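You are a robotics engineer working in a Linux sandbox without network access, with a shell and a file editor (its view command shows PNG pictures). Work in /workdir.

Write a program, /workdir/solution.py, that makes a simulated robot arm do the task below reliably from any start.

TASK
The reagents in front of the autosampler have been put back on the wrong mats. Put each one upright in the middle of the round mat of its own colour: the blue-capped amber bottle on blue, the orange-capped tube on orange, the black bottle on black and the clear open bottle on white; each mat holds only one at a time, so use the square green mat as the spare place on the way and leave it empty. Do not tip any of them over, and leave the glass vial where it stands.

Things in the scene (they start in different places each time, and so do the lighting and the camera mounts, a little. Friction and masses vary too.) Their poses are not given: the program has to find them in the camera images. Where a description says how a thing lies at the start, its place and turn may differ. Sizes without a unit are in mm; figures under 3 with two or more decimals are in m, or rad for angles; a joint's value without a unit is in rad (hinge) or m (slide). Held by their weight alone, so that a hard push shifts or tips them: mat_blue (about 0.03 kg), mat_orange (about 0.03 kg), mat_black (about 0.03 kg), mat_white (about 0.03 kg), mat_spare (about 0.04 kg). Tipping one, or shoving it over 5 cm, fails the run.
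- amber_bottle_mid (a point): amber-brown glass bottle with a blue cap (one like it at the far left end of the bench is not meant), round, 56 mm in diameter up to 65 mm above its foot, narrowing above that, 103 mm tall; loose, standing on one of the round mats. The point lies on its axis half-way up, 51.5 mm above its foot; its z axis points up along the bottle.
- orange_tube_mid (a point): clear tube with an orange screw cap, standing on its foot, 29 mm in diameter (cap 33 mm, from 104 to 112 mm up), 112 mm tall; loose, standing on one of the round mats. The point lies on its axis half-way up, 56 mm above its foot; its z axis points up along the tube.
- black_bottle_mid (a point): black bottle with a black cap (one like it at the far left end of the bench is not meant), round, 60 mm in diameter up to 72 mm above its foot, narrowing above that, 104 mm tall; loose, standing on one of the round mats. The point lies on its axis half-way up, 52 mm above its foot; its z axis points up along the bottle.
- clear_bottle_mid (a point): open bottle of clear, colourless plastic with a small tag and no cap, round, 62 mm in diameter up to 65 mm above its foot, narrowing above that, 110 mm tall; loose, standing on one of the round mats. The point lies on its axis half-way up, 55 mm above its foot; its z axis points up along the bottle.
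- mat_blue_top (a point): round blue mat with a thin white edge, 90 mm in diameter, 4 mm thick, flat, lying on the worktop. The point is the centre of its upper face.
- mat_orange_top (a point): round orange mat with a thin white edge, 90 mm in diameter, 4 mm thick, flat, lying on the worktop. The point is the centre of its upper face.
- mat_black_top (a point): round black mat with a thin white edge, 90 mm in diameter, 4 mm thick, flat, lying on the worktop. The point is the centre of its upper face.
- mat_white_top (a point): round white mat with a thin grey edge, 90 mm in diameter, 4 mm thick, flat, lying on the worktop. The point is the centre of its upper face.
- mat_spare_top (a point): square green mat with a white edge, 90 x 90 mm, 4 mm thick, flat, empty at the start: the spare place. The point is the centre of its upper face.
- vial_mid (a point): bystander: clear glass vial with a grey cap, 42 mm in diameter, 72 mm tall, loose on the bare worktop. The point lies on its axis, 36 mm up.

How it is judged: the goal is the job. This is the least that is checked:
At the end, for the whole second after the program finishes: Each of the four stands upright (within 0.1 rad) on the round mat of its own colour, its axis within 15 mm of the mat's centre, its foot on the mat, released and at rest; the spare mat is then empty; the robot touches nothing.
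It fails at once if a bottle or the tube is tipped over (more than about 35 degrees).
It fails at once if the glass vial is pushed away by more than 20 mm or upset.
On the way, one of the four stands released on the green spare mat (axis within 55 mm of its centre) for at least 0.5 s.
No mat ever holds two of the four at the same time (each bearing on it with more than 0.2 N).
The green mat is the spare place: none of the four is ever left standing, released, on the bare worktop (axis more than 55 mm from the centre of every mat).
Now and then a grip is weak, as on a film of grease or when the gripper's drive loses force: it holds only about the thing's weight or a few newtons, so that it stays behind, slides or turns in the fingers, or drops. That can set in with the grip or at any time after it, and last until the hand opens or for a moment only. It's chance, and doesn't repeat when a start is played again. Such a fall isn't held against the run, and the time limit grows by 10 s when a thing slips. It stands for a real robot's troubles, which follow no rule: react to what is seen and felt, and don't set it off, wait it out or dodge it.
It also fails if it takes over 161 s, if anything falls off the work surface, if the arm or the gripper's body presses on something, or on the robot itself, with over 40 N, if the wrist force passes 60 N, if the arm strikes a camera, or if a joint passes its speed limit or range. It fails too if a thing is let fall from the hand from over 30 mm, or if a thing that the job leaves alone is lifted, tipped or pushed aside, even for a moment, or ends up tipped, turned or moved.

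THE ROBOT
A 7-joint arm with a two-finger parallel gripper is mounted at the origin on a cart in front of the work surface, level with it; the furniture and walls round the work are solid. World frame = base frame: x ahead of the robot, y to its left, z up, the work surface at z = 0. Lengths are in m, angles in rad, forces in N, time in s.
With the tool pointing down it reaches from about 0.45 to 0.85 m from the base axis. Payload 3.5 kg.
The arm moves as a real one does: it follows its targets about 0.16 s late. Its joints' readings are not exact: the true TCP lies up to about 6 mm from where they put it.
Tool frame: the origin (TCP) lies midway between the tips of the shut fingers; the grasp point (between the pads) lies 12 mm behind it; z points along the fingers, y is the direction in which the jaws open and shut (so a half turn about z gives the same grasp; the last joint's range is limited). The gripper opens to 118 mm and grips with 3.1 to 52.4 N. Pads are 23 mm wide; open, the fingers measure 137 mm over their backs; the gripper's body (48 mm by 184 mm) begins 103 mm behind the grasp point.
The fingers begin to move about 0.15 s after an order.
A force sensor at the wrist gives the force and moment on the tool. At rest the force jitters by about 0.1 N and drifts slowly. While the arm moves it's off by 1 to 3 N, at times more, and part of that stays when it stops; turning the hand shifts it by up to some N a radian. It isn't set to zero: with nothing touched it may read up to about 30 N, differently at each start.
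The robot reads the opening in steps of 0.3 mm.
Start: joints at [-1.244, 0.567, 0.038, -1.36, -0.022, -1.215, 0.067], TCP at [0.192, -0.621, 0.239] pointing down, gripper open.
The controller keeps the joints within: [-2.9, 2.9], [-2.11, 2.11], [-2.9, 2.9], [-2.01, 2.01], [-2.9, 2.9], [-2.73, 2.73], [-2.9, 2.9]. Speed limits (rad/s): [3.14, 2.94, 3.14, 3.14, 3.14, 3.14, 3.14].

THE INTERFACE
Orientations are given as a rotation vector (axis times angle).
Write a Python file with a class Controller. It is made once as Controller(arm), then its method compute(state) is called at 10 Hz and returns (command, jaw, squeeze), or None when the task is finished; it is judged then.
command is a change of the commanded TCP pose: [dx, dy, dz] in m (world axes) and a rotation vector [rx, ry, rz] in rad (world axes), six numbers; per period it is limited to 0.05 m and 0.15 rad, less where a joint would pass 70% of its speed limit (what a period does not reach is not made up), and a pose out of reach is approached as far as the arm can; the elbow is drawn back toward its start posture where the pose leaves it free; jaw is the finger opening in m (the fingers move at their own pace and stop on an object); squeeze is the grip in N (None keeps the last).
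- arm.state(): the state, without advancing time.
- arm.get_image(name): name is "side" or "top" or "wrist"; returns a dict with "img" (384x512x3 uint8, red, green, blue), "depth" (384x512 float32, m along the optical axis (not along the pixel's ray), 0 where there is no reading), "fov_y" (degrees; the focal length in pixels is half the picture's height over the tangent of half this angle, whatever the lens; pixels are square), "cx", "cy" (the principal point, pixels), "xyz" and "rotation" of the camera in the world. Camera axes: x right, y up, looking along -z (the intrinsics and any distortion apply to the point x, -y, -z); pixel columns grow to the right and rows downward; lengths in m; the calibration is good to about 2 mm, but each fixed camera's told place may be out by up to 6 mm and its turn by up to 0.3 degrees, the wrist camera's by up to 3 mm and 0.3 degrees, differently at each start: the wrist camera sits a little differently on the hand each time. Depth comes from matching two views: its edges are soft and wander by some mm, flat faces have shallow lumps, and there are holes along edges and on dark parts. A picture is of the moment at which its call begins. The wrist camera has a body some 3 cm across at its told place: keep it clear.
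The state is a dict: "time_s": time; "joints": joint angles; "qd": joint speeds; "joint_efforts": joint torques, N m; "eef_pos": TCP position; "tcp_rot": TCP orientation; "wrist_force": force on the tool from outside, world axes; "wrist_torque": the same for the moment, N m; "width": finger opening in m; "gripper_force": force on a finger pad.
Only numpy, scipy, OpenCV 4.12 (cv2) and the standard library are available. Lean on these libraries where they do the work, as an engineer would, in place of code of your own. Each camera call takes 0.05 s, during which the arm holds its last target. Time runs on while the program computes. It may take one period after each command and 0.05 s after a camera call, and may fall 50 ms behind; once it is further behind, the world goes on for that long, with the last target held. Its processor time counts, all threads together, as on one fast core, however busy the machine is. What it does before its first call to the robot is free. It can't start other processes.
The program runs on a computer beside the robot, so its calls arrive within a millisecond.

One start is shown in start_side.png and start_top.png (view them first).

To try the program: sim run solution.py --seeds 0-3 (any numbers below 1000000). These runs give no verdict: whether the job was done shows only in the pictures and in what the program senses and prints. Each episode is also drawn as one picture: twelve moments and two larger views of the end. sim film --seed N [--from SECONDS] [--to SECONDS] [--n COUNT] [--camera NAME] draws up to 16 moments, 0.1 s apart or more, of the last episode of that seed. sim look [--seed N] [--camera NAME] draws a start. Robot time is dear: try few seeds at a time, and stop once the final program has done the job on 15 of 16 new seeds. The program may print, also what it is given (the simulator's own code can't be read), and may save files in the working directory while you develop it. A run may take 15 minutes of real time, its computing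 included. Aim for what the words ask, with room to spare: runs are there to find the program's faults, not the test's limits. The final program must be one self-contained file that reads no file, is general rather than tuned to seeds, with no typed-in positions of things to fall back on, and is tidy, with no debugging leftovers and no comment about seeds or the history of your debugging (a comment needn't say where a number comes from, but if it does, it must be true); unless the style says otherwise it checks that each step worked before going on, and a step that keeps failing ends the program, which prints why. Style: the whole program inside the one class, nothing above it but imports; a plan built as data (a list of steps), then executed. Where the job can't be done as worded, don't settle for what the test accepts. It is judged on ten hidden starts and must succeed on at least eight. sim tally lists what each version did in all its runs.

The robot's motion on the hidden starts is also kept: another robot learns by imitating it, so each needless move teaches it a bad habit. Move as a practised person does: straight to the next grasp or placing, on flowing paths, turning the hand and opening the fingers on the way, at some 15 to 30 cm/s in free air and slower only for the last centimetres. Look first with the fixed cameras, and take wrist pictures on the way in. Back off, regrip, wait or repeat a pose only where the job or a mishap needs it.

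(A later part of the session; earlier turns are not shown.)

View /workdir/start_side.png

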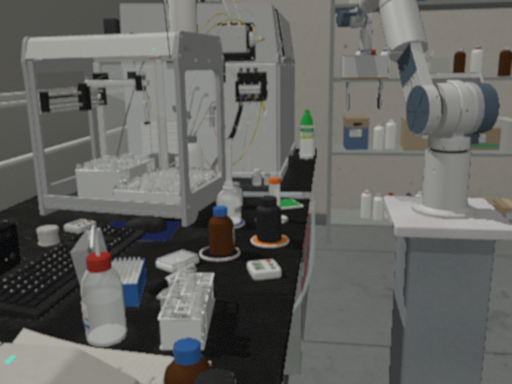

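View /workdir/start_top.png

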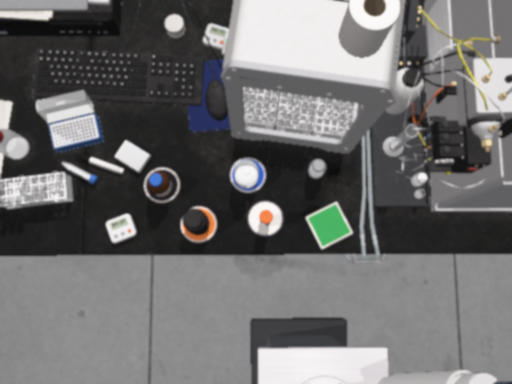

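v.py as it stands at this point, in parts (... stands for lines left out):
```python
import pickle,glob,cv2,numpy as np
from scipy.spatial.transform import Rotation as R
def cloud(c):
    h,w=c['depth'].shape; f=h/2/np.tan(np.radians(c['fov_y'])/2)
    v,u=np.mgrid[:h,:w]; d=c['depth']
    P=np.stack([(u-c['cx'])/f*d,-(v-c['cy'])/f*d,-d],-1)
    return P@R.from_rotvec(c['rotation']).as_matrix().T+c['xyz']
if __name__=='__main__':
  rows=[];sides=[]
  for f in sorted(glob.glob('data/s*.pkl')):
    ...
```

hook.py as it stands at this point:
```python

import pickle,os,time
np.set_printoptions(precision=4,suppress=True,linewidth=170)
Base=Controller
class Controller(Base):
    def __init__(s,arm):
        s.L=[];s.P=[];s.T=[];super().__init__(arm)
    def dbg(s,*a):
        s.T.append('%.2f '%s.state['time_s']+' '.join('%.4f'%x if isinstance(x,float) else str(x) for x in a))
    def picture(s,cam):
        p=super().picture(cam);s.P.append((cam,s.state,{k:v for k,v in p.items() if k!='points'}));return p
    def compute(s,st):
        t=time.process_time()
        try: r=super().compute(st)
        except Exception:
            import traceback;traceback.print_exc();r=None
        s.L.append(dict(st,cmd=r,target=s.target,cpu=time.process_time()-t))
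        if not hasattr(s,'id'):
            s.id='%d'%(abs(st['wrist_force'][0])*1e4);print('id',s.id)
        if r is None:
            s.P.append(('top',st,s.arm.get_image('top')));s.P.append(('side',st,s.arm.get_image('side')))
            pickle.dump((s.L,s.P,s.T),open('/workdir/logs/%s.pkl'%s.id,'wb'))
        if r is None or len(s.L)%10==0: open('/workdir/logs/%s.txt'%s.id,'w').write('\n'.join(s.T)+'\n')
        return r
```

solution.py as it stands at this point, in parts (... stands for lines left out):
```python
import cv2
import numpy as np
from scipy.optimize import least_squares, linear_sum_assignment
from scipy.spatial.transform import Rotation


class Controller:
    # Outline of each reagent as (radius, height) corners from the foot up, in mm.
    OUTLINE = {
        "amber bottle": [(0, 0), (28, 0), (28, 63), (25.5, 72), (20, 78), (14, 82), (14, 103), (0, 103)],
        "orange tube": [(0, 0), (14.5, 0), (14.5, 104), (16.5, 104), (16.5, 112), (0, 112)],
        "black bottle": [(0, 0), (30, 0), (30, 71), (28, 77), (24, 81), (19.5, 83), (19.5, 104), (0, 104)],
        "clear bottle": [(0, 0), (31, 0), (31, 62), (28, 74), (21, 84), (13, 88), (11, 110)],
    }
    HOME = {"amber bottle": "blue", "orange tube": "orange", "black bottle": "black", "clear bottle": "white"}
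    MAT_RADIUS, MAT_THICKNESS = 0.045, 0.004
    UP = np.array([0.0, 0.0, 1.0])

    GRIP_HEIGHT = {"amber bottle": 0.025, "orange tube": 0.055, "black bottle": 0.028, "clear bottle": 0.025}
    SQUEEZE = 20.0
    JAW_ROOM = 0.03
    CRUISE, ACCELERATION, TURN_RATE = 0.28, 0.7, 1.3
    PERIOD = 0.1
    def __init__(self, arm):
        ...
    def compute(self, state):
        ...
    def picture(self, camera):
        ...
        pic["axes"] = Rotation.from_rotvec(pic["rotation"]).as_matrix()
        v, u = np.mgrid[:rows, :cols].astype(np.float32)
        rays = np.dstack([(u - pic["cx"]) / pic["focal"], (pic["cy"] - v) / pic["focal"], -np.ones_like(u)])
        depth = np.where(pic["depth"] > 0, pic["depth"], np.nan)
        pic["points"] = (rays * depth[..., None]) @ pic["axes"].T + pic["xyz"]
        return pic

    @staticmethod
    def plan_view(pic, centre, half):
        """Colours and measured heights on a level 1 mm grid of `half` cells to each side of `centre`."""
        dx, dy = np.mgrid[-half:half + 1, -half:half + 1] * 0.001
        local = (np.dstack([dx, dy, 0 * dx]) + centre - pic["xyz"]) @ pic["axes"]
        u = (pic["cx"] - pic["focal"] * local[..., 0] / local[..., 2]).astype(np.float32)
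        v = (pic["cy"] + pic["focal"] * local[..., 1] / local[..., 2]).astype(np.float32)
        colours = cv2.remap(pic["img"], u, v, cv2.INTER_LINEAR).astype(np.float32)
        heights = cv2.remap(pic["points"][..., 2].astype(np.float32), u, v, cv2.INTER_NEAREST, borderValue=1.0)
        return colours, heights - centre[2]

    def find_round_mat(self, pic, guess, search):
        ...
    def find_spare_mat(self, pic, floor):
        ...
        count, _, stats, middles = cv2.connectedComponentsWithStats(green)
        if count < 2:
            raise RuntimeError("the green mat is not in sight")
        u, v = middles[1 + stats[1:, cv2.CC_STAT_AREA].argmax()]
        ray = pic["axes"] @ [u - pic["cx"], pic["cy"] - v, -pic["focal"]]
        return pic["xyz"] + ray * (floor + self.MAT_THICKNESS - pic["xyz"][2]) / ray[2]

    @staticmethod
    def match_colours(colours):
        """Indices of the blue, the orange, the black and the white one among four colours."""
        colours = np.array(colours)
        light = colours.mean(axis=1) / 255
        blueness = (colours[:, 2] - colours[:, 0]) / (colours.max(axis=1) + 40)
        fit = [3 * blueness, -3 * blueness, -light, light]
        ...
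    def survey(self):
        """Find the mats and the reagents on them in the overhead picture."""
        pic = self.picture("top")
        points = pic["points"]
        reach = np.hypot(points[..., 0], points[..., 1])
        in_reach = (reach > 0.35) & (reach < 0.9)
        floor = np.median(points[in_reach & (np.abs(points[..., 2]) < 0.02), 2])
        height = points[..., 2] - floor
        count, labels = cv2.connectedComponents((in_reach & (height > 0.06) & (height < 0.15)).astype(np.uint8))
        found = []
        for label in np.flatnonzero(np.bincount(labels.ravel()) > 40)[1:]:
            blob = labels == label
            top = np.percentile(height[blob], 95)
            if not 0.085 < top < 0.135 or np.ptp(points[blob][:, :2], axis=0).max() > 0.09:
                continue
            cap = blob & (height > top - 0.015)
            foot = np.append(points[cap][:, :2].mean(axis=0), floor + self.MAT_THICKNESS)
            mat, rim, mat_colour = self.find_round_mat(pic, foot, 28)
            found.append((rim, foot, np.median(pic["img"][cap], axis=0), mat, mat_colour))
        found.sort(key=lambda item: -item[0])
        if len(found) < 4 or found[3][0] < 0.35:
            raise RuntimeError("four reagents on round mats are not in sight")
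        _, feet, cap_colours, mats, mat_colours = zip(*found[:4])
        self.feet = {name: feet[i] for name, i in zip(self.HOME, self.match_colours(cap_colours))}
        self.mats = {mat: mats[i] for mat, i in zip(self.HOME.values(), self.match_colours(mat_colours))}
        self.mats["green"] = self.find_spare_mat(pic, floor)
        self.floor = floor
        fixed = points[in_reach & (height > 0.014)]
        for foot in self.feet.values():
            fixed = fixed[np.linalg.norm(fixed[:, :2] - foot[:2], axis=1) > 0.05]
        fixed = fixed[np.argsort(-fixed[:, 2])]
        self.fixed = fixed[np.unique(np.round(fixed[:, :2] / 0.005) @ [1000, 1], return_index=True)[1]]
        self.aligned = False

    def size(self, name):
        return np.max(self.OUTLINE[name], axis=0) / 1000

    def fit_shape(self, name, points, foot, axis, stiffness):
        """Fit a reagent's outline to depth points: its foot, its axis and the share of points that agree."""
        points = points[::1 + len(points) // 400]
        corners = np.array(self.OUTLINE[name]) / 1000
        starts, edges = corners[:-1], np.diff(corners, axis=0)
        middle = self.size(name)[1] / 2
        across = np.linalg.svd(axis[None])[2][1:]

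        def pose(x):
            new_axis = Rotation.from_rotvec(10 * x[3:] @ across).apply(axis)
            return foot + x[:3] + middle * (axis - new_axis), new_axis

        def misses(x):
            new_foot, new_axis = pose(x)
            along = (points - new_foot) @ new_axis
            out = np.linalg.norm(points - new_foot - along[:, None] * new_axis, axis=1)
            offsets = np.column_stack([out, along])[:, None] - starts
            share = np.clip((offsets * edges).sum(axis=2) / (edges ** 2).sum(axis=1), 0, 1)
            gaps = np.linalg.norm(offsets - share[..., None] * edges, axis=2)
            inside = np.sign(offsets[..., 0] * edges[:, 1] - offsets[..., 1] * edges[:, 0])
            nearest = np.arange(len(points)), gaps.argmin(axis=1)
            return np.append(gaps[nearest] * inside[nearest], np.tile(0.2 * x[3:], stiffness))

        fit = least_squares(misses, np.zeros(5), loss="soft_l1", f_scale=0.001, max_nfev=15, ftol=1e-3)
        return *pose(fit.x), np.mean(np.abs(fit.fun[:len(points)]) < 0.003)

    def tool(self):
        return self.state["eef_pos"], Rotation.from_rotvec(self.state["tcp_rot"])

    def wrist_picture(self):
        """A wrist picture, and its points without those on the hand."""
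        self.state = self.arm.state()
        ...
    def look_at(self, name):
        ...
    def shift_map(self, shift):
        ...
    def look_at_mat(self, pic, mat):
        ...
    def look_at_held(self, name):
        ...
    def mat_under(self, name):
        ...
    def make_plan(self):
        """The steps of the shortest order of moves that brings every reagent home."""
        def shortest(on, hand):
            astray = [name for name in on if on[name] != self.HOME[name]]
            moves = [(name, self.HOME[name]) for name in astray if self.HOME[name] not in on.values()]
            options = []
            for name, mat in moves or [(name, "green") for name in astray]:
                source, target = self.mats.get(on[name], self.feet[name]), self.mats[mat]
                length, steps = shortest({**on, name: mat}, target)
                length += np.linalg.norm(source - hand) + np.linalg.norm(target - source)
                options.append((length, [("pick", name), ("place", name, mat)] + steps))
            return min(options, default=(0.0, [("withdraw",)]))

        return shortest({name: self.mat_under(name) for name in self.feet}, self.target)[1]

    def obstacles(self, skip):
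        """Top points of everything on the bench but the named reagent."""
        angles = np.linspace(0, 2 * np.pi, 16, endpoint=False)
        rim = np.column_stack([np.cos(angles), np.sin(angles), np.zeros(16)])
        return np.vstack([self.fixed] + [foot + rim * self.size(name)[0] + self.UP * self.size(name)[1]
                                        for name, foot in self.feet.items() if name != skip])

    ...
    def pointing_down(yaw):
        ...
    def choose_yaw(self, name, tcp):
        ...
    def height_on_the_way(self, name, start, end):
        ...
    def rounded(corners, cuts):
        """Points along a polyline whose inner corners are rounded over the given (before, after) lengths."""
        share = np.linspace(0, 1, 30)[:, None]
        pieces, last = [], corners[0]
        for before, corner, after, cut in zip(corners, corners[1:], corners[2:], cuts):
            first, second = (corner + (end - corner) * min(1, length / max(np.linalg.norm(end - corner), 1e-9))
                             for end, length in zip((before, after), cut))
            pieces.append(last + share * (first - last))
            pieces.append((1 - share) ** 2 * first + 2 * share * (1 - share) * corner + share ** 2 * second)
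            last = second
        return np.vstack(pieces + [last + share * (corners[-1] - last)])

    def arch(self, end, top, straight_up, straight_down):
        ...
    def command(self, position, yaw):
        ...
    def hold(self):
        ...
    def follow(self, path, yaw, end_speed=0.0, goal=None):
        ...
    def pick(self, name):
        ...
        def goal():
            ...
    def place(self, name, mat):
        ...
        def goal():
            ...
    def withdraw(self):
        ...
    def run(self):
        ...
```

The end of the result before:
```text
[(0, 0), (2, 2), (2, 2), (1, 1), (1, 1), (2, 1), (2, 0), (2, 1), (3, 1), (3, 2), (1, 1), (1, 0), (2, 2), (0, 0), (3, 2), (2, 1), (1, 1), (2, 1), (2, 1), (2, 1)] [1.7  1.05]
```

```bash
cd /workdir; cat > src.py <<'E'
import cv2
import numpy as np
from scipy.optimize import least_squares, linear_sum_assignment
from scipy.spatial import ConvexHull, KDTree
from scipy.spatial.transform import Rotation


class Controller:
    """Sorts four reagents onto the mats of their own colours by way of a spare mat.

    The overhead camera maps the bench, the plan is a list of pick and place steps, and the wrist
    camera refines each place on the way in and watches whatever is held. After a mishap the rest
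    of the plan is made anew. The hand works with its camera toward the robot, because the rear
    mats leave no room for it on the autosampler's side.
    """

    class Mishap(Exception):
        """A step did not work; the job can go on from a new plan."""

    # Outline of each reagent as (radius, height) corners from the foot up, in mm.
    OUTLINE = {
        "amber bottle": [(0, 0), (28, 0), (28, 63), (25.5, 72), (20, 78), (14, 82), (14, 103), (0, 103)],
        "orange tube": [(0, 0), (14.5, 0), (14.5, 104), (16.5, 104), (16.5, 112), (0, 112)],
        "black bottle": [(0, 0), (30, 0), (30, 71), (28, 77), (24, 81), (19.5, 83), (19.5, 104), (0, 104)],
        "clear bottle": [(0, 0), (31, 0), (31, 62), (28, 74), (21, 84), (13, 88), (11, 110)],
    }
    HOME = {"amber bottle": "blue", "orange tube": "orange", "black bottle": "black", "clear bottle": "white"}
    # Height of the fingertips above the foot when gripping.
    GRIP_HEIGHT = {"amber bottle": 0.023, "orange tube": 0.055, "black bottle": 0.025, "clear bottle": 0.023}
    MAT_RADIUS, MAT_THICKNESS = 0.045, 0.004
    FIRM, LIGHT = 20.0, 7.0             # squeeze for carrying, and for closing and touching down
    JAW_ROOM = 0.03                     # how much wider than a reagent the jaws open
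    SIDE_ROOM, FOOT_ROOM = 0.027, 0.022  # gaps kept beside and under a carried reagent
    CRUISE, ACCELERATION, TURN_RATE = 0.27, 0.7, 1.3
    PERIOD = 0.1
    TRIES = 5
    UP = np.array([0.0, 0.0, 1.0])

    def __init__(self, arm):
        self.arm = arm
        self.script = self.run()

    def compute(self, state):
        self.state = state
        return next(self.script, None)

    # ------------------------------------------------------------------ plan

    def run(self):
        """Survey the bench, then execute the plan step by step."""
        self.target, turn = self.tool()
        self.yaw = np.arctan2(*turn.as_matrix()[1::-1, 0])
        self.jaw, self.squeeze = self.state["width"], self.LIGHT
        mishaps = dict.fromkeys(self.HOME, 0)
        try:
            self.survey()
            plan = self.make_plan()
            while plan:
                action, name, *place = plan.pop(0)
                self.dbg(action, name, *place)
                try:
                    yield from getattr(self, action)(name, *place)
                except self.Mishap as mishap:
                    print(f"{self.state['time_s']:.1f} s: the {name} {mishap}")
                    mishaps[name] += 1
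                    if mishaps[name] == self.TRIES:
                        raise RuntimeError(f"handling the {name} failed {self.TRIES} times")
                    plan = self.make_plan(name)
            print("Done: each reagent was seen standing on its own mat.")
        except RuntimeError as error:
            print("Stopped:", error)

    def make_plan(self, last=None):
        """The steps of the shortest order of moves that brings every reagent home."""
        def shortest(on, feet, hand, last):
            free = [mat for mat in self.mats if mat not in on.values()]
            astray = [name for name in on if on[name] is None] or [name for name in on if on[name] != self.HOME[name]]
            moves = [(name, self.HOME[name]) for name in astray if self.HOME[name] in free]
            options = []
            for name, mat in moves or [(name, free[-1]) for name in astray]:
                centre = self.mats[mat]
                length, steps = shortest({**on, name: mat}, {**feet, name: centre}, centre, name)
                length += np.linalg.norm(feet[name] - hand) + self.route(name, feet, feet[name], centre)[0]
                options.append((length, [("pick", name), ("place", name, mat)] + steps))
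            return min(options, default=(0.0, [("withdraw", last)]))

        return shortest({name: self.mat_under(name) for name in self.feet}, self.feet, self.target, last)[1]

    def mat_under(self, name):
        """The mat on which a reagent stands properly, if any."""
        for mat, centre in self.mats.items():
            if np.linalg.norm((self.feet[name] - centre)[:2]) < (0.009 if mat == self.HOME[name] else 0.03):
                return mat
        return None

    # ----------------------------------------------------------------- steps

    def pick(self, name):
        """Go to a reagent, looking at it on the way in, and close the fingers on it."""
        def goal():
            return self.feet[name] + self.UP * self.GRIP_HEIGHT[name]

        end, clear = goal(), self.floor + 0.105
        diameter = 2 * self.OUTLINE[name][1][0] / 1000
        distance = np.linalg.norm((end - self.target)[:2])
        yaw = self.choose_yaw(name, end)
        if not self.aligned:
            path = self.swing_in(end, clear)
        elif distance < 0.012 and self.target[2] < clear:
            path, yaw = np.linspace(self.target, end), self.yaw
        else:
            path = self.arch([self.target, end], self.floor + 0.16, clear - self.target[2], clear - end[2])
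        self.squeeze = self.LIGHT
        looks, seen = [clear - end[2] + 0.09, clear - end[2] + 0.01], False
        for left in self.follow(path, yaw, goal):
            yield self.command()
            if self.state["eef_pos"][2] > self.floor + 0.12:
                self.jaw = diameter + self.JAW_ROOM
            if looks and left < looks[0]:
                looks.pop(0)
                seen = self.look_at(name) or seen
                if not looks and not seen:
                    yield from self.search(name)
                    raise self.Mishap("was not where expected")
        yield from self.settle(goal())
        self.jaw = 0.0
        for _ in range(12):
            yield self.command()
            if self.state["width"] < diameter + 0.004:
                break
        self.squeeze = self.FIRM
        tcp, turn = self.tool()
        self.held = turn.inv().apply(self.feet[name] - tcp), turn.inv().apply(self.UP)
        self.look_at_held(name)
        self.dbg('grip', self.state['width'], self.state['gripper_force'], tcp - self.target)
        if abs(self.state["width"] - diameter) > 0.006:
            yield from self.search(name)
            raise self.Mishap("was not gripped properly")

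    def place(self, name, mat):
        """Carry the held reagent to a mat, stand it there and check that it stands well."""
        source = self.feet[name]
        if (yield from self.carry(name, mat)):
            yield from self.set_down(name, lambda: self.mats[mat])
            if self.mat_under(name) != mat:
                raise self.Mishap(f"came to stand off the middle of the {mat} mat")
        else:
            foot = self.held_foot()
            spot = source if np.linalg.norm((foot - source)[:2]) < 0.04 and foot[2] > self.floor + 0.009 else np.append(foot[:2], source[2])
            end = self.tcp_for(spot, self.yaw) + self.UP * 0.002
            for _ in self.follow(np.linspace(self.target, end), self.yaw, lambda: self.tcp_for(spot, self.yaw) + self.UP * 0.002):
                yield self.command()
                yield from self.keep_track(name)
            yield from self.set_down(name, lambda: spot)
            raise self.Mishap("slipped and was put down to be gripped anew")

    def carry(self, name, mat):
        """Bring the held reagent to just above a mat. False if it slips and had better be put down first."""
        def goal():
            return self.tcp_for(self.mats[mat], yaw) + self.UP * 0.002

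        source, first_foot = self.feet[name], self.held[0]
        yaw = self.choose_yaw(name, self.tcp_for(self.mats[mat], self.yaw))
        _, track, top = self.route(name, self.feet, source, self.mats[mat])
        path = self.arch([self.target, *track[1:-1], goal()], top + first_foot[2], 0.008, 0.003)
        slipping = False
        for count, left in enumerate(self.follow(path, yaw, goal, gentle_start=0.012)):
            yield self.command()
            weak = count > 2 and self.state["gripper_force"] < self.LIGHT / 2 + (self.squeeze - self.LIGHT) / 2
            if weak or slipping or count % 2:
                pic = yield from self.keep_track(name)
                if 0.04 < left < 0.2:
                    self.look_at_mat(pic, mat)
            slipping = slipping or weak or np.linalg.norm(self.held[0] - first_foot) > 0.004
            foot = self.held_foot()
            if slipping:
                self.dbg('SLIP', weak, foot - source, left)
            if slipping and np.linalg.norm((foot - self.mats[mat])[:2]) > 0.02:
                if np.linalg.norm((self.target - source)[:2]) < 0.04 or foot[2] < self.floor + 0.007:
                    return False
        return True

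    def set_down(self, name, spot):
        """Lower the held reagent until the wrist feels it land, let go and see where it stands."""
        unloaded = self.state["wrist_force"][2]
        for _ in range(30):
            gap = self.held_foot()[2] - spot()[2]
            if gap < 0.01:
                self.squeeze = self.LIGHT
            if self.state["wrist_force"][2] > unloaded + 4 or gap < -0.004:
                break
            self.aim = self.aim - self.UP * 0.0012
            yield self.command()
        self.dbg('land', gap, self.state["wrist_force"][2] - unloaded)
        self.feet[name] = np.append(self.held_foot()[:2], spot()[2])
        self.aim = self.aim + self.UP * 0.002
        self.jaw = 2 * self.size(name)[0] + self.JAW_ROOM
        for _ in range(10):
            yield self.command()
            if self.state["width"] > self.jaw - 0.015:
                break
        if not self.look_at(name):
            yield from self.search(name)
            raise self.Mishap("did not stand when let go")

    def keep_track(self, name):
        """Look at the held reagent; if it has left the fingers, find it again."""
        pic, seen = self.look_at_held(name)
        if not seen or self.state["width"] < 0.015:
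            self.feet[name] = np.append(self.held_foot()[:2], self.floor + self.MAT_THICKNESS)
            yield from self.search(name)
            raise self.Mishap("dropped from the fingers")
        return pic

    def search(self, name):
        """Open the hand, rise and find a reagent that is not where it should be."""
        self.jaw = 2 * self.size(name)[0] + self.JAW_ROOM
        for _ in range(4):
            yield self.command()
        yield from self.rise(0.19)
        for _ in range(5):
            yield self.command()
        if not self.look_at(name):
            raise RuntimeError(f"the {name} is lost")

    def withdraw(self, name):
        """Lift the hand clear of the last reagent and check that it still stands."""
        yield from self.rise(0.15)
        yield self.command()
        if name and not (self.look_at(name) and self.mat_under(name) == self.HOME[name]):
            raise self.Mishap("moved as the hand left it")

    # ---------------------------------------------------------------- motion

    def tool(self):
        return self.state["eef_pos"], Rotation.from_rotvec(self.state["tcp_rot"])

    @staticmethod
    def pointing_down(yaw):
        return Rotation.from_euler("xz", [np.pi, yaw])

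    def held_foot(self):
        tcp, turn = self.tool()
        return tcp + turn.apply(self.held[0])

    def tcp_for(self, foot, yaw):
        """Where the TCP has to be for the held reagent's foot to be at `foot`."""
        return foot - self.pointing_down(yaw).apply(self.held[0])

    def command(self):
        """The order that moves the commanded pose to the pose now aimed at."""
        change = np.concatenate([self.aim - self.target, [0, 0, self.aim_yaw - self.yaw]])
        self.target, self.yaw = self.aim, self.aim_yaw
        return change, self.jaw, self.squeeze

    def follow(self, path, yaw, goal=None, gentle_start=0.0):
        """Move the aim along a path, a period at a time, giving the length still to go.

        The hand turns to `yaw` as it travels across, and the path drifts along with `goal()`.
        """
        path = path[np.append(True, np.linalg.norm(np.diff(path, axis=0), axis=1) > 1e-7)]
        if len(path) < 3:
            return
        legs = np.diff(path, axis=0)
        steps = np.linalg.norm(legs, axis=1)
        done = np.append(0, np.cumsum(steps))
        across = np.append(0, np.cumsum(np.linalg.norm(legs[:, :2], axis=1) + 1e-3 * steps))
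        yaws = self.yaw + (yaw - self.yaw) * across / across[-1]
        bend = np.pad(np.linalg.norm(np.diff(legs / steps[:, None], axis=0), axis=1) / (steps[1:] + steps[:-1]) * 2, 1)
        speed = np.minimum(self.CRUISE, np.sqrt(1.2 / (bend + 1e-6)))
        speed[1:] = np.minimum(speed[1:], self.TURN_RATE * steps / (np.abs(np.diff(yaws)) + 1e-9))
        speed[done < gentle_start] = 0.05
        speed[[0, -1]] = 0
        speed = np.sqrt((speed ** 2 + 2 * self.ACCELERATION * np.abs(done[:, None] - done)).min(axis=1))
        times = np.append(0, np.cumsum(2 * steps / (speed[1:] + speed[:-1])))
        clock, shift, before = 0.0, np.zeros(3), None
        while True:
            now = self.arm.state()["time_s"]
            tick = self.PERIOD if before is None else min(now - before, 1.5 * self.PERIOD)
            if abs(np.interp(clock + tick, times, yaws) - self.yaw) > 0.14:
                tick = self.PERIOD
            clock, before = clock + tick, now
            wanted = goal() - path[-1] if goal else shift
            shift = shift + np.clip(wanted - shift, -0.007, 0.007)
            self.aim = shift + [np.interp(clock, times, column) for column in path.T]
            self.aim_yaw = np.interp(clock, times, yaws)
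            yield done[-1] - np.interp(clock, times, done)
            if clock >= times[-1] and np.linalg.norm(wanted - shift) < 0.002:
                return

    def settle(self, position):
        """Let the lagging arm come up to `position`, making up for any travel it has lost."""
        for count in range(15):
            miss = position - self.state["eef_pos"]
            if np.linalg.norm(miss[:2]) < 0.003 and abs(miss[2]) < 0.008:
                return
            if count > 3:
                self.aim = self.aim + np.clip(0.25 * miss, -0.003, 0.003)
            yield self.command()

    def rise(self, height):
        top = np.append(self.target[:2], max(self.target[2], self.floor + height))
        for _ in self.follow(np.linspace(self.target, top), self.yaw):
            yield self.command()

    @staticmethod
    def arch(track, top, straight_up, straight_down):
        """A way that climbs from the start of a level track to the height `top`, and drops to its end."""
        track = np.array(track)
        along = np.append(0, np.cumsum(np.linalg.norm(np.diff(track[:, :2], axis=0), axis=1)))
        start, end = track[0, 2], track[-1, 2]
        top = max(top, start, end + straight_down)
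        length, side = along[-1], min(0.07, along[-1] / 2)
        corners = np.array([(0, start), (0, top), (length, top), (length, end)])
        s, z = Controller.rounded(corners, [(max(top - start - max(straight_up, 0), 0), side),
                                            (side, top - end - straight_down)]).T
        return np.column_stack([CubicSpline(along + np.arange(len(along)) * 1e-9, track[:, :2])(s), z])

    def swing_in(self, end, clear):
        """The way from the start pose: round near the base, clear of the instruments, then out over the bench."""
        bearing = (np.arctan2(self.target[1], self.target[0]) + np.arctan2(end[1], end[0])) / 2
        via = np.array([0.4 * np.cos(bearing), 0.4 * np.sin(bearing), 0.29])
        above = np.append(end[:2], clear + 0.095)
        return self.rounded([self.target, via, above, end], [(0.25, 0.15), (0.08, 0.095)])

    @staticmethod
    def rounded(corners, cuts):
        """Points along a polyline whose inner corners are rounded over the given (before, after) lengths."""
        share = np.linspace(0, 1, 30)[:, None]
        pieces, last = [], corners[0]
        for before, corner, after, cut in zip(corners, corners[1:], corners[2:], cuts):
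            first, second = (corner + (end - corner) * min(1, length / max(np.linalg.norm(end - corner), 1e-9))
                             for end, length in zip((before, after), cut))
            pieces.append(last + share * (first - last))
            pieces.append((1 - share) ** 2 * first + 2 * share * (1 - share) * corner + share ** 2 * second)
            last = second
        return np.vstack(pieces + [last + share * (corners[-1] - last)])

    def obstacles(self, feet, skip):
        """Top points of everything on the bench but the named reagent."""
        angles = np.linspace(0, 2 * np.pi, 16, endpoint=False)
        rim = np.column_stack([np.cos(angles), np.sin(angles), np.zeros(16)])
        return np.vstack([self.fixed] + [foot + rim * self.size(name)[0] + self.UP * self.size(name)[1]
                                        for name, foot in feet.items() if name != skip])

    def route(self, name, feet, start, end):
        """The shortest way to carry a reagent, round its neighbours or over them: length, track, foot height."""
        corners = np.array([*self.mats.values(), start])[:, :2]
        points = self.obstacles(feet, name)
        points = points[(points[:, 2] < self.floor + 0.135)
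                        & (np.abs(points[:, :2] - corners.mean(axis=0)) < np.ptp(corners, axis=0) + 0.06).all(axis=1)]
        share = np.linspace(0, 1, 21)[:, None]
        sideways = np.cross(self.UP, end - start)
        bulges = np.mgrid[-5:6, -5:6].reshape(2, -1, 1, 1) * 0.1
        tracks = start + share * (end - start) + sideways * 3 * share * (1 - share) * ((1 - share) * bulges[0] + share * bulges[1])
        sides = ConvexHull(corners, qhull_options="QJ").equations
        tracks = tracks[(tracks[..., :2] @ sides[:, :2].T + sides[:, 2]).max(axis=(1, 2)) < 0.01]
        tops = np.full(len(tracks), self.floor + self.MAT_THICKNESS)
        for level in (0.03, 0.085, 0.135):
            layer = points[(points[:, 2] <= self.floor + level)]
            points = points[points[:, 2] > self.floor + level]
            if len(layer):
                gaps = KDTree(layer[:, :2]).query(tracks[..., :2])[0].min(axis=1)
                tops[gaps < self.size(name)[0] + self.SIDE_ROOM] = layer[:, 2].max()
        lengths = np.linalg.norm(np.diff(tracks, axis=1), axis=2).sum(axis=1) + 2 * (tops - self.floor)
        best = lengths.argmin()
        return lengths[best], tracks[best], tops[best] + self.FOOT_ROOM

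    def choose_yaw(self, name, tcp):
        """The turn of the hand at `tcp` that keeps it clear of things with the least turning."""
        points = self.obstacles(self.feet, name) - tcp
        points = points[np.linalg.norm(points[:, :2], axis=1) < 0.17]
        # Fingers, body and camera as boxes: centre, half sizes, height of the underside, room wanted.
        parts = [((0, 0), (0.012, self.size(name)[0] + self.JAW_ROOM / 2 + 0.01), -0.01, 0.02),
                 ((0, 0), (0.024, 0.092), 0.105, 0.04),
                 ((0.074, -0.02), (0.018, 0.018), 0.16, 0.04)]
        # Close to the base the elbow has to swing out, which uses up some of the last joint's range.
        most = np.interp(np.hypot(*tcp[:2]), [0.44, 0.53], [2.15, 2.75])
        yaws = np.arctan2(tcp[1], tcp[0]) + np.linspace(1.3, most, 30)
        yaws = np.append(yaws, np.clip(self.yaw, yaws[0], yaws[-1]))
        costs = 0.004 * np.abs(yaws - self.yaw)
        for i, yaw in enumerate(yaws):
            local = (points @ self.pointing_down(yaw).as_matrix())[:, :2]
            for centre, half, underside, room in parts:
                beside = np.maximum(np.abs(local[points[:, 2] > underside] - centre) - half, 0)
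                costs[i] += room - np.linalg.norm(beside, axis=1).min(initial=room)
        self.dbg('yaw', tcp, yaws[costs.argmin()], costs.min() - 0.004 * abs(yaws[costs.argmin()] - self.yaw))
        return yaws[costs.argmin()]

    # ------------------------------------------------------------ perception

    def size(self, name):
        """Greatest radius and height of a reagent."""
        return np.max(self.OUTLINE[name], axis=0) / 1000

    def picture(self, camera, stride=1):
        """Take a picture and add the world point of every `stride`th pixel (NaN without depth)."""
        pic = dict(self.arm.get_image(camera), stride=stride)
        rows, cols = pic["depth"].shape
        pic["focal"] = rows / 2 / np.tan(np.radians(pic["fov_y"]) / 2)
        pic["axes"] = Rotation.from_rotvec(pic["rotation"]).as_matrix()
        v, u = np.mgrid[:rows:stride, :cols:stride]
        rays = np.dstack([(u - pic["cx"]) / pic["focal"], (pic["cy"] - v) / pic["focal"], np.full(u.shape, -1.0)])
        depth = pic["depth"][::stride, ::stride, None]
        pic["points"] = (rays * np.where(depth > 0, depth, np.nan)) @ pic["axes"].T + pic["xyz"]
        return pic

    def wrist_picture(self):
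        """A wrist picture, and those of its points that are not on the hand itself."""
        self.state = self.arm.state()
        pic = self.picture("wrist", 2)
        tcp, turn = self.tool()
        x, y, z = np.moveaxis((pic["points"] - tcp) @ turn.as_matrix(), 2, 0)
        finger = (np.abs(x) < 0.02) & (np.abs(np.abs(y) - self.state["width"] / 2 - 0.007) < 0.011) & (z < 0.008)
        body = cv2.dilate((z < -0.105).astype(np.uint8), np.ones((7, 7))) > 0
        return pic, pic["points"][np.isfinite(z) & ~finger & ~body]

PERC

    def look_at(self, name):
        """Refine where a standing reagent and its mat are. False if it is not seen standing there."""
        pic, points = self.wrist_picture()
        radius, height = self.size(name)
        away = np.linalg.norm(points[:, :2] - self.feet[name][:2], axis=1)
        above = points[:, 2] - self.floor
        cap = points[(away < 0.045) & (np.abs(above - height) < 0.02)]
        worktop = points[(away > 0.06) & (away < 0.2) & (np.abs(above) < 0.025), 2]
        if len(cap) < 20:
            return False
        floor = np.percentile(worktop, 35) if len(worktop) > 500 else self.floor
        foot = np.append(cap[:, :2].mean(axis=0), floor + self.MAT_THICKNESS)
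        near = (np.linalg.norm(points[:, :2] - foot[:2], axis=1) < radius + 0.01) & (points[:, 2] > floor + 0.012)
        fitted, axis, agree = self.fit_shape(name, points[near], foot, self.UP, 100)
        self.dbg('look', name, fitted - self.feet[name], fitted[2] - foot[2], axis, agree, near.sum())
        if agree < 0.6 or axis[2] < np.cos(0.15):
            return False
        foot[:2] = (fitted + axis * height / 2)[:2]
        # The first sighting brings the whole overhead map into line with the hand; later ones only its level.
        shift = (foot - self.feet[name]) * (self.UP if self.aligned else 1)
        self.floor, self.fixed, self.aligned = floor, self.fixed + shift, True
        self.mats = {mat: centre + shift for mat, centre in self.mats.items()}
        self.feet = {other: place + shift for other, place in self.feet.items()}
        self.feet[name] = foot
        self.look_at_mat(pic, min(self.mats, key=lambda mat: np.linalg.norm(self.mats[mat] - foot)))
        return True

    def look_at_mat(self, pic, mat):
        """Refine where a round mat is, if enough of its rim shows."""
        if mat != "green":
            centre, rim, _ = self.find_round_mat(pic, self.mats[mat], 15)
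            self.dbg('mat', mat, centre - self.mats[mat], rim)
            if rim > 0.4:
                self.mats[mat] = centre

    def look_at_held(self, name):
        """Refine how a reagent sits in the hand: the picture, and whether the reagent is still there."""
        pic, points = self.wrist_picture()
        tcp, turn = self.tool()
        local = (points[points[:, 2] > self.floor + 0.012] - tcp) @ turn.as_matrix()
        local = local[(np.abs(local[:, :2]) < [0.055, self.size(name)[0] + 0.004]).all(axis=1) & (local[:, 2] < self.held[0][2])]
        if len(local) >= 50:
            for slide in (0, 0.02, 0.045):
                foot, axis, agree = self.fit_shape(name, local, self.held[0] + self.UP * slide, self.held[1], 4)
                self.dbg('held', name, foot, axis, agree, len(local), self.state['width'], self.state['gripper_force'])
                if agree > 0.7:
                    self.held = foot, axis
                    return pic, foot[2] < self.size(name)[1]
        return pic, False
E
python3 - <<'E'
o=open('/workdir/solution.py').read();s=open('/workdir/src.py').read()
p=o[o.index('    @staticmethod\n    def plan_view'):o.index('    def size(self')]+o[o.index('    def fit_shape'):o.index('    def tool(self')]
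p=p.replace('''pic["points"][..., 2].astype(np.float32), u, v, cv2.INTER_NEAREST, borderValue=1.0)''','''pic["points"][..., 2].astype(np.float32), u / pic["stride"], v / pic["stride"],
                            cv2.INTER_NEAREST, borderValue=1.0)''')
s=s.replace('PERC\n',p.rstrip()+'\n').replace('from scipy.optimize','from scipy.interpolate import CubicSpline\nfrom scipy.optimize')
s=s.replace('''        self.jaw, self.squeeze = self.state["width"]''','''        self.aim, self.aim_yaw = self.target, self.yaw
        self.jaw, self.squeeze = self.state["width"]''')
s=s.replace('''        self.feet = {name: feet[i]''','''        self.feet = {name: feet[i]''')
open('/workdir/src.py','w').write(s)
E
sed -i 's/def picture(s,cam):/def picture(s,cam,*a):/; s/super().picture(cam)/super().picture(cam,*a)/' hook.py
cat > mk.sh <<'E'
cat src.py hook.py > dev.py; grep -v 'self.dbg(' src.py > solution.py
E
cat > t3.py <<'E'
from v import *
import time
from dev import Controller
class A:
    def get_image(s,n): return s.d[n]
    def state(s): return s.d['st']
for f in sorted(glob.glob('data/s*.pkl'))[:6]:
    c=Controller(A());c.arm.d=pickle.load(open(f,'rb'));t=time.time();print(c.compute(c.arm.d['st']),time.time()-t,c.make_plan())
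E
sh mk.sh; python3 t3.py; rm logs/*
```

```text
id 15294
(array([0.0015, 0.0043, 0.0006, 0.    , 0.    , 0.0215]), 0.11786, 7.0) 0.7976000308990479 [('pick', 'black bottle'), ('place', 'black bottle', 'green'), ('pick', 'amber bottle'), ('place', 'amber bottle', 'blue'), ('pick', 'black bottle'), ('place', 'black bottle', 'black'), ('pick', 'orange tube'), ('place', 'orange tube', 'green'), ('pick', 'clear bottle'), ('place', 'clear bottle', 'white'), ('pick', 'orange tube'), ('place', 'orange tube', 'orange'), ('withdraw', 'orange tube')]
id 28186
(array([0.0015, 0.0043, 0.0006, 0.    , 0.    , 0.0164]), 0.11786, 7.0) 0.5062479972839355 [('pick', 'amber bottle'), ('place', 'amber bottle', 'green'), ('pick', 'black bottle'), ('place', 'black bottle', 'black'), ('pick', 'orange tube'), ('place', 'orange tube', 'orange'), ('pick', 'clear bottle'), ('place', 'clear bottle', 'white'), ('pick', 'amber bottle'), ('place', 'amber bottle', 'blue'), ('withdraw', 'amber bottle')]
id 28285
(array([0.0018, 0.0048, 0.0006, 0.    , 0.    , 0.0183]), 0.11786, 7.0) 0.41562628746032715 [('pick', 'orange tube'), ('place', 'orange tube', 'green'), ('pick', 'clear bottle'), ('place', 'clear bottle', 'white'), ('pick', 'amber bottle'), ('place', 'amber bottle', 'blue'), ('pick', 'black bottle'), ('place', 'black bottle', 'black'), ('pick', 'orange tube'), ('place', 'orange tube', 'orange'), ('withdraw', 'orange tube')]
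id 1251
(array([0.0012, 0.0038, 0.0005, 0.    , 0.    , 0.0153]), 0.11786, 7.0) 0.3921842575073242 [('pick', 'orange tube'), ('place', 'orange tube', 'green'), ('pick', 'clear bottle'), ('place', 'clear bottle', 'white'), ('pick', 'amber bottle'), ('place', 'amber bottle', 'blue'), ('pick', 'black bottle'), ('place', 'black bottle', 'black'), ('pick', 'orange tube'), ('place', 'orange tube', 'orange'), ('withdraw', 'orange tube')]
id 28606
(array([0.0016, 0.0044, 0.0006, 0.    , 0.    , 0.0171]), 0.11786, 7.0) 0.43837642669677734 [('pick', 'orange tube'), ('place', 'orange tube', 'green'), ('pick', 'clear bottle'), ('place', 'clear bottle', 'white'), ('pick', 'amber bottle'), ('place', 'amber bottle', 'blue'), ('pick', 'black bottle'), ('place', 'black bottle', 'black'), ('pick', 'orange tube'), ('place', 'orange tube', 'orange'), ('withdraw', 'orange tube')]
id 18555
(array([0.0016, 0.0045, 0.0006, 0.    , 0.    , 0.0198]), 0.11786, 7.0) 0.5323524475097656 [('pick', 'amber bottle'), ('place', 'amber bottle', 'green'), ('pick', 'black bottle'), ('place', 'black bottle', 'black'), ('pick', 'orange tube'), ('place', 'orange tube', 'orange'), ('pick', 'clear bottle'), ('place', 'clear bottle', 'white'), ('pick', 'amber bottle'), ('place', 'amber bottle', 'blue'), ('withdraw', 'amber bottle')]
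```

```bash
cd /workdir; time sim run dev.py --seeds 2-9; grep -c SLIP logs/*.txt; grep -h land logs/*.txt | awk '{printf "%s/%s ",$3,$4}'
```

```text
seed 2: stopped at 32.78 s: the program stopped with an error, or used up its computing time (32.78 s, 0.08 s of it while the program computed)
  peaks (forces smoothed over 0.04 s; joint_speed as a share of its limit): {'wrist_N': 28.27, 'joint_speed': 0.35}
  printed:
    Traceback (most recent call last):
      File "/workdir/dev.py", line 604, in compute
        pickle.dump((s.L,s.P,s.T),open('/workdir/logs/%s.pkl'%s.id,'wb'))
        ~~~~~~~~~~~^^^^^^^^^^^^^^^^^^^^^^^^^^^^^^^^^^^^^^^^^^^^^^^^^^^^^^
    OSError: [Errno 27] File too large
    id 2143
    Done: each reagent was seen standing on its own mat.
seed 3: stopped at 33.77 s: the program stopped with an error, or used up its computing time (33.77 s, 0.07 s of it while the program computed)
  peaks (forces smoothed over 0.04 s; joint_speed as a share of its limit): {'wrist_N': 17.62, 'joint_speed': 0.47}
  printed:
    Traceback (most recent call last):
      File "/workdir/dev.py", line 604, in compute
        pickle.dump((s.L,s.P,s.T),open('/workdir/logs/%s.pkl'%s.id,'wb'))
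        ~~~~~~~~~~~^^^^^^^^^^^^^^^^^^^^^^^^^^^^^^^^^^^^^^^^^^^^^^^^^^^^^^
    OSError: [Errno 27] File too large
    id 25811
    Done: each reagent was seen standing on its own mat.
seed 4: stopped at 32.62 s: the program stopped with an error, or used up its computing time (32.62 s, 0.12 s of it while the program computed)
  peaks (forces smoothed over 0.04 s; joint_speed as a share of its limit): {'wrist_N': 16.12, 'joint_speed': 0.44}
  printed:
    Traceback (most recent call last):
      File "/workdir/dev.py", line 604, in compute
        pickle.dump((s.L,s.P,s.T),open('/workdir/logs/%s.pkl'%s.id,'wb'))
        ~~~~~~~~~~~^^^^^^^^^^^^^^^^^^^^^^^^^^^^^^^^^^^^^^^^^^^^^^^^^^^^^^
    OSError: [Errno 27] File too large
    id 64589
    Done: each reagent was seen standing on its own mat.
seed 5: stopped at 34.70 s: the program stopped with an error, or used up its computing time (34.7 s, 0.1 s of it while the program computed)
  peaks (forces smoothed over 0.04 s; joint_speed as a share of its limit): {'wrist_N': 24.36, 'joint_speed': 0.47}
  printed:
    Traceback (most recent call last):
      File "/workdir/dev.py", line 604, in compute
        pickle.dump((s.L,s.P,s.T),open('/workdir/logs/%s.pkl'%s.id,'wb'))
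        ~~~~~~~~~~~^^^^^^^^^^^^^^^^^^^^^^^^^^^^^^^^^^^^^^^^^^^^^^^^^^^^^^
    OSError: [Errno 27] File too large
    id 12227
    Done: each reagent was seen standing on its own mat.
seed 6: stopped at 30.30 s: the program stopped with an error, or used up its computing time (30.3 s, 0.05 s of it while the program computed)
  peaks (forces smoothed over 0.04 s; joint_speed as a share of its limit): {'wrist_N': 26.63, 'joint_speed': 0.39}
  printed:
    Traceback (most recent call last):
      File "/workdir/dev.py", line 604, in compute
        pickle.dump((s.L,s.P,s.T),open('/workdir/logs/%s.pkl'%s.id,'wb'))
        ~~~~~~~~~~~^^^^^^^^^^^^^^^^^^^^^^^^^^^^^^^^^^^^^^^^^^^^^^^^^^^^^^
    OSError: [Errno 27] File too large
    id 28186
    6.1 s: the amber bottle slipped and was put down to be gripped anew
    Done: each reagent was seen standing on its own mat.
seed 7: stopped at 31.46 s: the program stopped with an error, or used up its computing time (31.46 s, 0.21 s of it while the program computed)
  peaks (forces smoothed over 0.04 s; joint_speed as a share of its limit): {'wrist_N': 13.27, 'joint_speed': 0.29}
  printed:
    Traceback (most recent call last):
      File "/workdir/dev.py", line 604, in compute
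        pickle.dump((s.L,s.P,s.T),open('/workdir/logs/%s.pkl'%s.id,'wb'))
        ~~~~~~~~~~~^^^^^^^^^^^^^^^^^^^^^^^^^^^^^^^^^^^^^^^^^^^^^^^^^^^^^^
    OSError: [Errno 27] File too large
    id 15294
    Done: each reagent was seen standing on its own mat.
seed 8: stopped at 30.14 s: the program stopped with an error, or used up its computing time (30.14 s, 0.09 s of it while the program computed)
  peaks (forces smoothed over 0.04 s; joint_speed as a share of its limit): {'wrist_N': 14.88, 'joint_speed': 0.29}
  printed:
    Traceback (most recent call last):
      File "/workdir/dev.py", line 604, in compute
        pickle.dump((s.L,s.P,s.T),open('/workdir/logs/%s.pkl'%s.id,'wb'))
        ~~~~~~~~~~~^^^^^^^^^^^^^^^^^^^^^^^^^^^^^^^^^^^^^^^^^^^^^^^^^^^^^^
    OSError: [Errno 27] File too large
    id 1251
    26.1 s: the orange tube slipped and was put down to be gripped anew
    Done: each reagent was seen standing on its own mat.
seed 9: stopped at 28.63 s: the program stopped with an error, or used up its computing time (28.63 s, 0.08 s of it while the program computed)
  peaks (forces smoothed over 0.04 s; joint_speed as a share of its limit): {'wrist_N': 26.31, 'joint_speed': 0.33}
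  printed:
    Traceback (most recent call last):
      File "/workdir/dev.py", line 604, in compute
        pickle.dump((s.L,s.P,s.T),open('/workdir/logs/%s.pkl'%s.id,'wb'))
        ~~~~~~~~~~~^^^^^^^^^^^^^^^^^^^^^^^^^^^^^^^^^^^^^^^^^^^^^^^^^^^^^^
    OSError: [Errno 27] File too large
    id 28285
    Done: each reagent was seen standing on its own mat.
seed 2 drawn, picture: /workdir/pics/film_32_2.png
seed 3 drawn, picture: /workdir/pics/film_32_3.png
seed 4 drawn, picture: /workdir/pics/film_32_4.png
seed 5 drawn, picture: /workdir/pics/film_32_5.png
seed 6 drawn, picture: /workdir/pics/film_32_6.png
seed 7 drawn, picture: /workdir/pics/film_32_7.png
seed 8 drawn, picture: /workdir/pics/film_32_8.png
seed 9 drawn, picture: /workdir/pics/film_32_9.png
8 run
logs/12227.txt:0
logs/1251.txt:1
logs/15294.txt:0
logs/2143.txt:0
logs/25811.txt:5
logs/28186.txt:1
logs/28285.txt:0
logs/64589.txt:0
0.0008/12.1194 -0.0008/17.4979 -0.0012/7.2227 0.0007/14.3946 -0.0002/16.0471 0.0002/18.2632 0.0010/15.4747 -0.0009/16.1719 -0.0035/15.6589 -0.0008/17.1876 0.0011/4.9293 0.0001/4.7056 -0.0011/16.7038 -0.0012/10.5074 -0.0010/5.0428 -0.0020/13.7798 -0.0015/12.7547 -0.0005/7.4148 -0.0018/16.8348 -0.0020/14.8674 -0.0010/16.5059 -0.0011/12.1741 0.0007/11.3006 -0.0005/14.9776 -0.0010/13.3105 -0.0022/15.1972 -0.0004/16.8894 -0.0009/16.0483 -0.0005/14.8238 0.0000/14.6667 0.0001/15.4194 0.0005/17.2930 -0.0007/17.3215 -0.0001/14.4338 -0.0032/15.4577 0.0010/15.2186 -0.0005/11.9011 -0.0009/4.1276 -0.0032/15.8988 -0.0021/17.0553 -0.0002/11.6814 0.0010/12.3955 -0.0007/15.6984 -0.0002/13.8226 0.0011/11.5667 -0.0010/15.9651 -0.0002/16.4082 

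real	9m18.899s
user	0m0.105s
sys	0m0.017s
```

```bash
cd /workdir; ls -la logs | head -5; rm logs/*.pkl; for i in 1251 25811 28186; do echo == $i; grep -B7 -A16 SLIP logs/$i.txt | cut -c1-140; done; grep -h ' yaw ' logs/*.txt | awk '$NF>0.003'; grep -h look logs/*.txt | awk '$(NF-1)<0.8'
```

View /workdir/pics/film_32_3.png

```text
total 524392
drwxr-xr-x 2 agent agent     4096 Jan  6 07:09 .
drwxr-xr-x 5 agent agent     4096 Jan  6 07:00 ..
-rw-r--r-- 1 agent agent 67108864 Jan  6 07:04 12227.pkl
-rw-r--r-- 1 agent agent     8992 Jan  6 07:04 12227.txt
== 1251
24.49 grip 0.0312 6.9999 [ 0.0005 -0.0003  0.0015]
24.49 place orange tube orange
24.49 yaw [0.4514 0.358  0.0649] 2.6761 0.0000
24.74 held orange tube [ 0.0002 -0.0006  0.0558] [ 0.0124 -0.0138 -0.9998] 0.9738 1027 0.0307 14.4833
24.74 mat orange [ 0.001 -0.002  0.   ] 0.38162276
24.99 held orange tube [-0.0031 -0.0035  0.0575] [ 0.0378  0.0148 -0.9992] 0.9814 969 0.0304 14.4765
24.99 mat orange [ 0.001 -0.002  0.   ] 0.4364643
24.99 SLIP False [-0.0028 -0.0025  0.0076] 0.1591
25.14 held orange tube [-0.0028 -0.0031  0.0577] [ 0.0363  0.0122 -0.9993] 0.9875 957 0.0304 14.4776
25.29 held orange tube [ 0.0033 -0.0035  0.0578] [-0.02    0.0151 -0.9997] 0.9853 1021 0.0304 14.4775
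25.44 held orange tube [ 0.0032 -0.0033  0.0579] [-0.019   0.0124 -0.9997] 0.9855 1031 0.0304 14.4776
25.79 land 0.0011 4.9293
26.09 look orange tube [-0.0017 -0.002   0.0009] 0.0009 [-0.0217 -0.0018  0.9998] 0.9793 1156
26.09 pick orange tube
26.09 yaw [0.6075 0.2903 0.064 ] 2.6761 0.0000
26.24 look orange tube [0.002  0.0018 0.0007] 0.0007 [-0.0168  0.0021  0.9999] 0.9822 1180
26.39 look orange tube [0.001  0.0006 0.001 ] 0.0010 [-0.0207  0.0124  0.9997] 0.9975 1191
26.94 held orange tube [-0.0016 -0.0005  0.0547] [ 0.0151 -0.01   -0.9998] 0.9858 1051 0.0307 6.9998
26.94 grip 0.0307 6.9998 [0.     0.0004 0.0005]
26.94 place orange tube orange
26.94 yaw [0.4507 0.3573 0.0636] 2.6761 0.0000
27.19 held orange tube [-0.0018 -0.0004  0.0546] [ 0.0149 -0.0133 -0.9998] 0.9800 1049 0.0304 20.0000
27.19 mat orange [0. 0. 0.] 0.3845026
27.44 held orange tube [-0.0022 -0.0001  0.0547] [ 0.0197 -0.0178 -0.9996] 0.9830 1055 0.0304 20.0005
== 25811
3.92 held clear bottle [-0.0013  0.0002  0.0256] [ 0.0154 -0.0089 -0.9998] 0.9600 2993 0.0611 6.9768
3.92 grip 0.0611 6.9768 [0.0007 0.0001 0.0017]
3.92 place clear bottle green
3.92 yaw [0.4696 0.0629 0.0356] 1.4331 0.0000
4.17 held clear bottle [-0.0014  0.0003  0.0257] [ 0.0178 -0.009  -0.9998] 0.9595 2956 0.0608 19.9759
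4.42 held clear bottle [-0.0014  0.0004  0.0256] [ 0.017  -0.0127 -0.9998] 0.9566 2951 0.0608 19.9762
4.67 held clear bottle [-0.002  -0.0001  0.0302] [-0.0006 -0.0047 -1.    ] 0.9633 2826 0.0605 19.9990
4.67 SLIP False [0.004  0.0229 0.035 ] 0.0833
4.82 held clear bottle [-0.0022 -0.0001  0.0301] [ 0.0004 -0.0038 -1.    ] 0.9634 2840 0.0605 20.0001
4.82 SLIP False [0.0119 0.0536 0.0443] 0.0440
4.97 held clear bottle [-0.002   0.      0.0301] [-0.0027 -0.0079 -1.    ] 0.9662 2835 0.0605 19.9988
4.97 SLIP False [0.0205 0.0885 0.0439] 0.0154
5.12 held clear bottle [-0.0021 -0.      0.0301] [-0.0017 -0.0066 -1.    ] 0.9579 2847 0.0605 20.0001
5.12 SLIP False [0.0234 0.1098 0.0241] 0.0012
5.27 held clear bottle [-0.0021 -0.0001  0.0301] [-0.0009 -0.0044 -1.    ] 0.9664 2856 0.0605 20.0003
5.27 SLIP False [0.0272 0.1179 0.0082] 0.0000
5.82 land -0.0010 13.3105
6.12 look clear bottle [-0.0003 -0.0002 -0.0008] -0.0001 [-0.0033  0.0113  0.9999] 0.9622 2956
6.12 pick orange tube
6.12 yaw [0.6074 0.3157 0.0643] 1.7794 0.0000
7.67 look orange tube [-0.0031  0.0062  0.0012] -0.0001 [-0.0025 -0.0036  1.    ] 0.9833 478
7.67 mat white [-0.001  0.008  0.   ] 0.70557547
8.02 look orange tube [0.0004 0.0007 0.    ] -0.0001 [-0.004   0.0012  1.    ] 0.9888 534
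8.02 mat white [ 0.001 -0.002  0.   ] 0.7269903
8.87 held orange tube [0.0007 0.0002 0.0545] [-0.0005 -0.0063 -1.    ] 0.9836 1095 0.0310 6.9997
8.87 grip 0.0310 6.9997 [ 0.0002 -0.0007 -0.0006]
8.87 place orange tube orange
8.87 yaw [ 0.4427 -0.0587  0.0652] 1.7794 0.0000
9.12 held orange tube [0.0009 0.0003 0.0547] [-0.0038 -0.0043 -1.    ] 0.9944 1070 0.0304 20.0004
9.37 held orange tube [0.0005 0.0001 0.0547] [ 0.0019 -0.0047 -1.    ] 0.9860 1066 0.0304 20.0001
9.62 held orange tube [ 0.0008 -0.      0.0546] [-0.0006 -0.0017 -1.    ] 0.9887 1065 0.0304 20.0000
9.87 held orange tube [0.0006 0.0003 0.0547] [ 0.0018 -0.0042 -1.    ] 0.9888 1068 0.0304 19.9997
== 28186
3.35 mat black [0.    0.001 0.   ] 0.6410273
4.40 held amber bottle [-0.0001  0.0014  0.0231] [ 0.0356 -0.0217 -0.9991] 0.9819 2697 0.0548 6.9205
4.40 grip 0.0548 6.9205 [-0.0021 -0.0006  0.0005]
4.40 place amber bottle green
4.40 yaw [0.5594 0.2298 0.0328] 1.9398 0.0000
4.65 held amber bottle [0.0001 0.0003 0.0237] [ 0.0323  0.0058 -0.9995] 0.9870 2702 0.0542 20.0002
4.90 held amber bottle [-0.      0.0006  0.03  ] [ 0.0287 -0.006  -0.9996] 0.9942 2421 0.0540 19.9974
4.90 SLIP False [0.0019 0.0034 0.0046] 0.1686
5.05 held amber bottle [-0.0002  0.0006  0.03  ] [ 0.0314 -0.0081 -0.9995] 0.9856 2431 0.0540 19.9974
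5.20 held amber bottle [-0.0004  0.0008  0.03  ] [ 0.0323 -0.0126 -0.9994] 0.9769 2428 0.0540 19.9977
5.35 held amber bottle [-0.0001  0.0005  0.03  ] [ 0.0296 -0.0051 -0.9995] 0.9799 2435 0.0540 19.9974
5.80 land 0.0001 15.4194
6.10 look amber bottle [0.     0.0008 0.0004] 0.0002 [-0.0043  0.0193  0.9998] 0.9973 2568
6.10 mat black [0. 0. 0.] 0.4936461
6.10 pick amber bottle
6.10 yaw [0.5203 0.0582 0.0328] 1.4609 0.0000
6.25 look amber bottle [ 0.0002 -0.0011  0.0002] 0.0002 [-0.0057  0.0202  0.9998] 0.9812 2607
6.25 mat black [0. 0. 0.] 0.5294243
6.40 look amber bottle [ 0.0005 -0.001   0.0001] 0.0002 [-0.0084  0.0202  0.9998] 0.9819 2698
6.40 mat black [0. 0. 0.] 0.53384477
6.85 held amber bottle [-0.0015  0.0009  0.0235] [ 0.035  -0.0145 -0.9993] 0.9868 2656 0.0542 6.9975
6.85 grip 0.0542 6.9975 [-0.0004 -0.0004  0.0007]
6.85 place amber bottle green
6.85 yaw [0.56   0.2311 0.0333] 1.9414 0.0000
```

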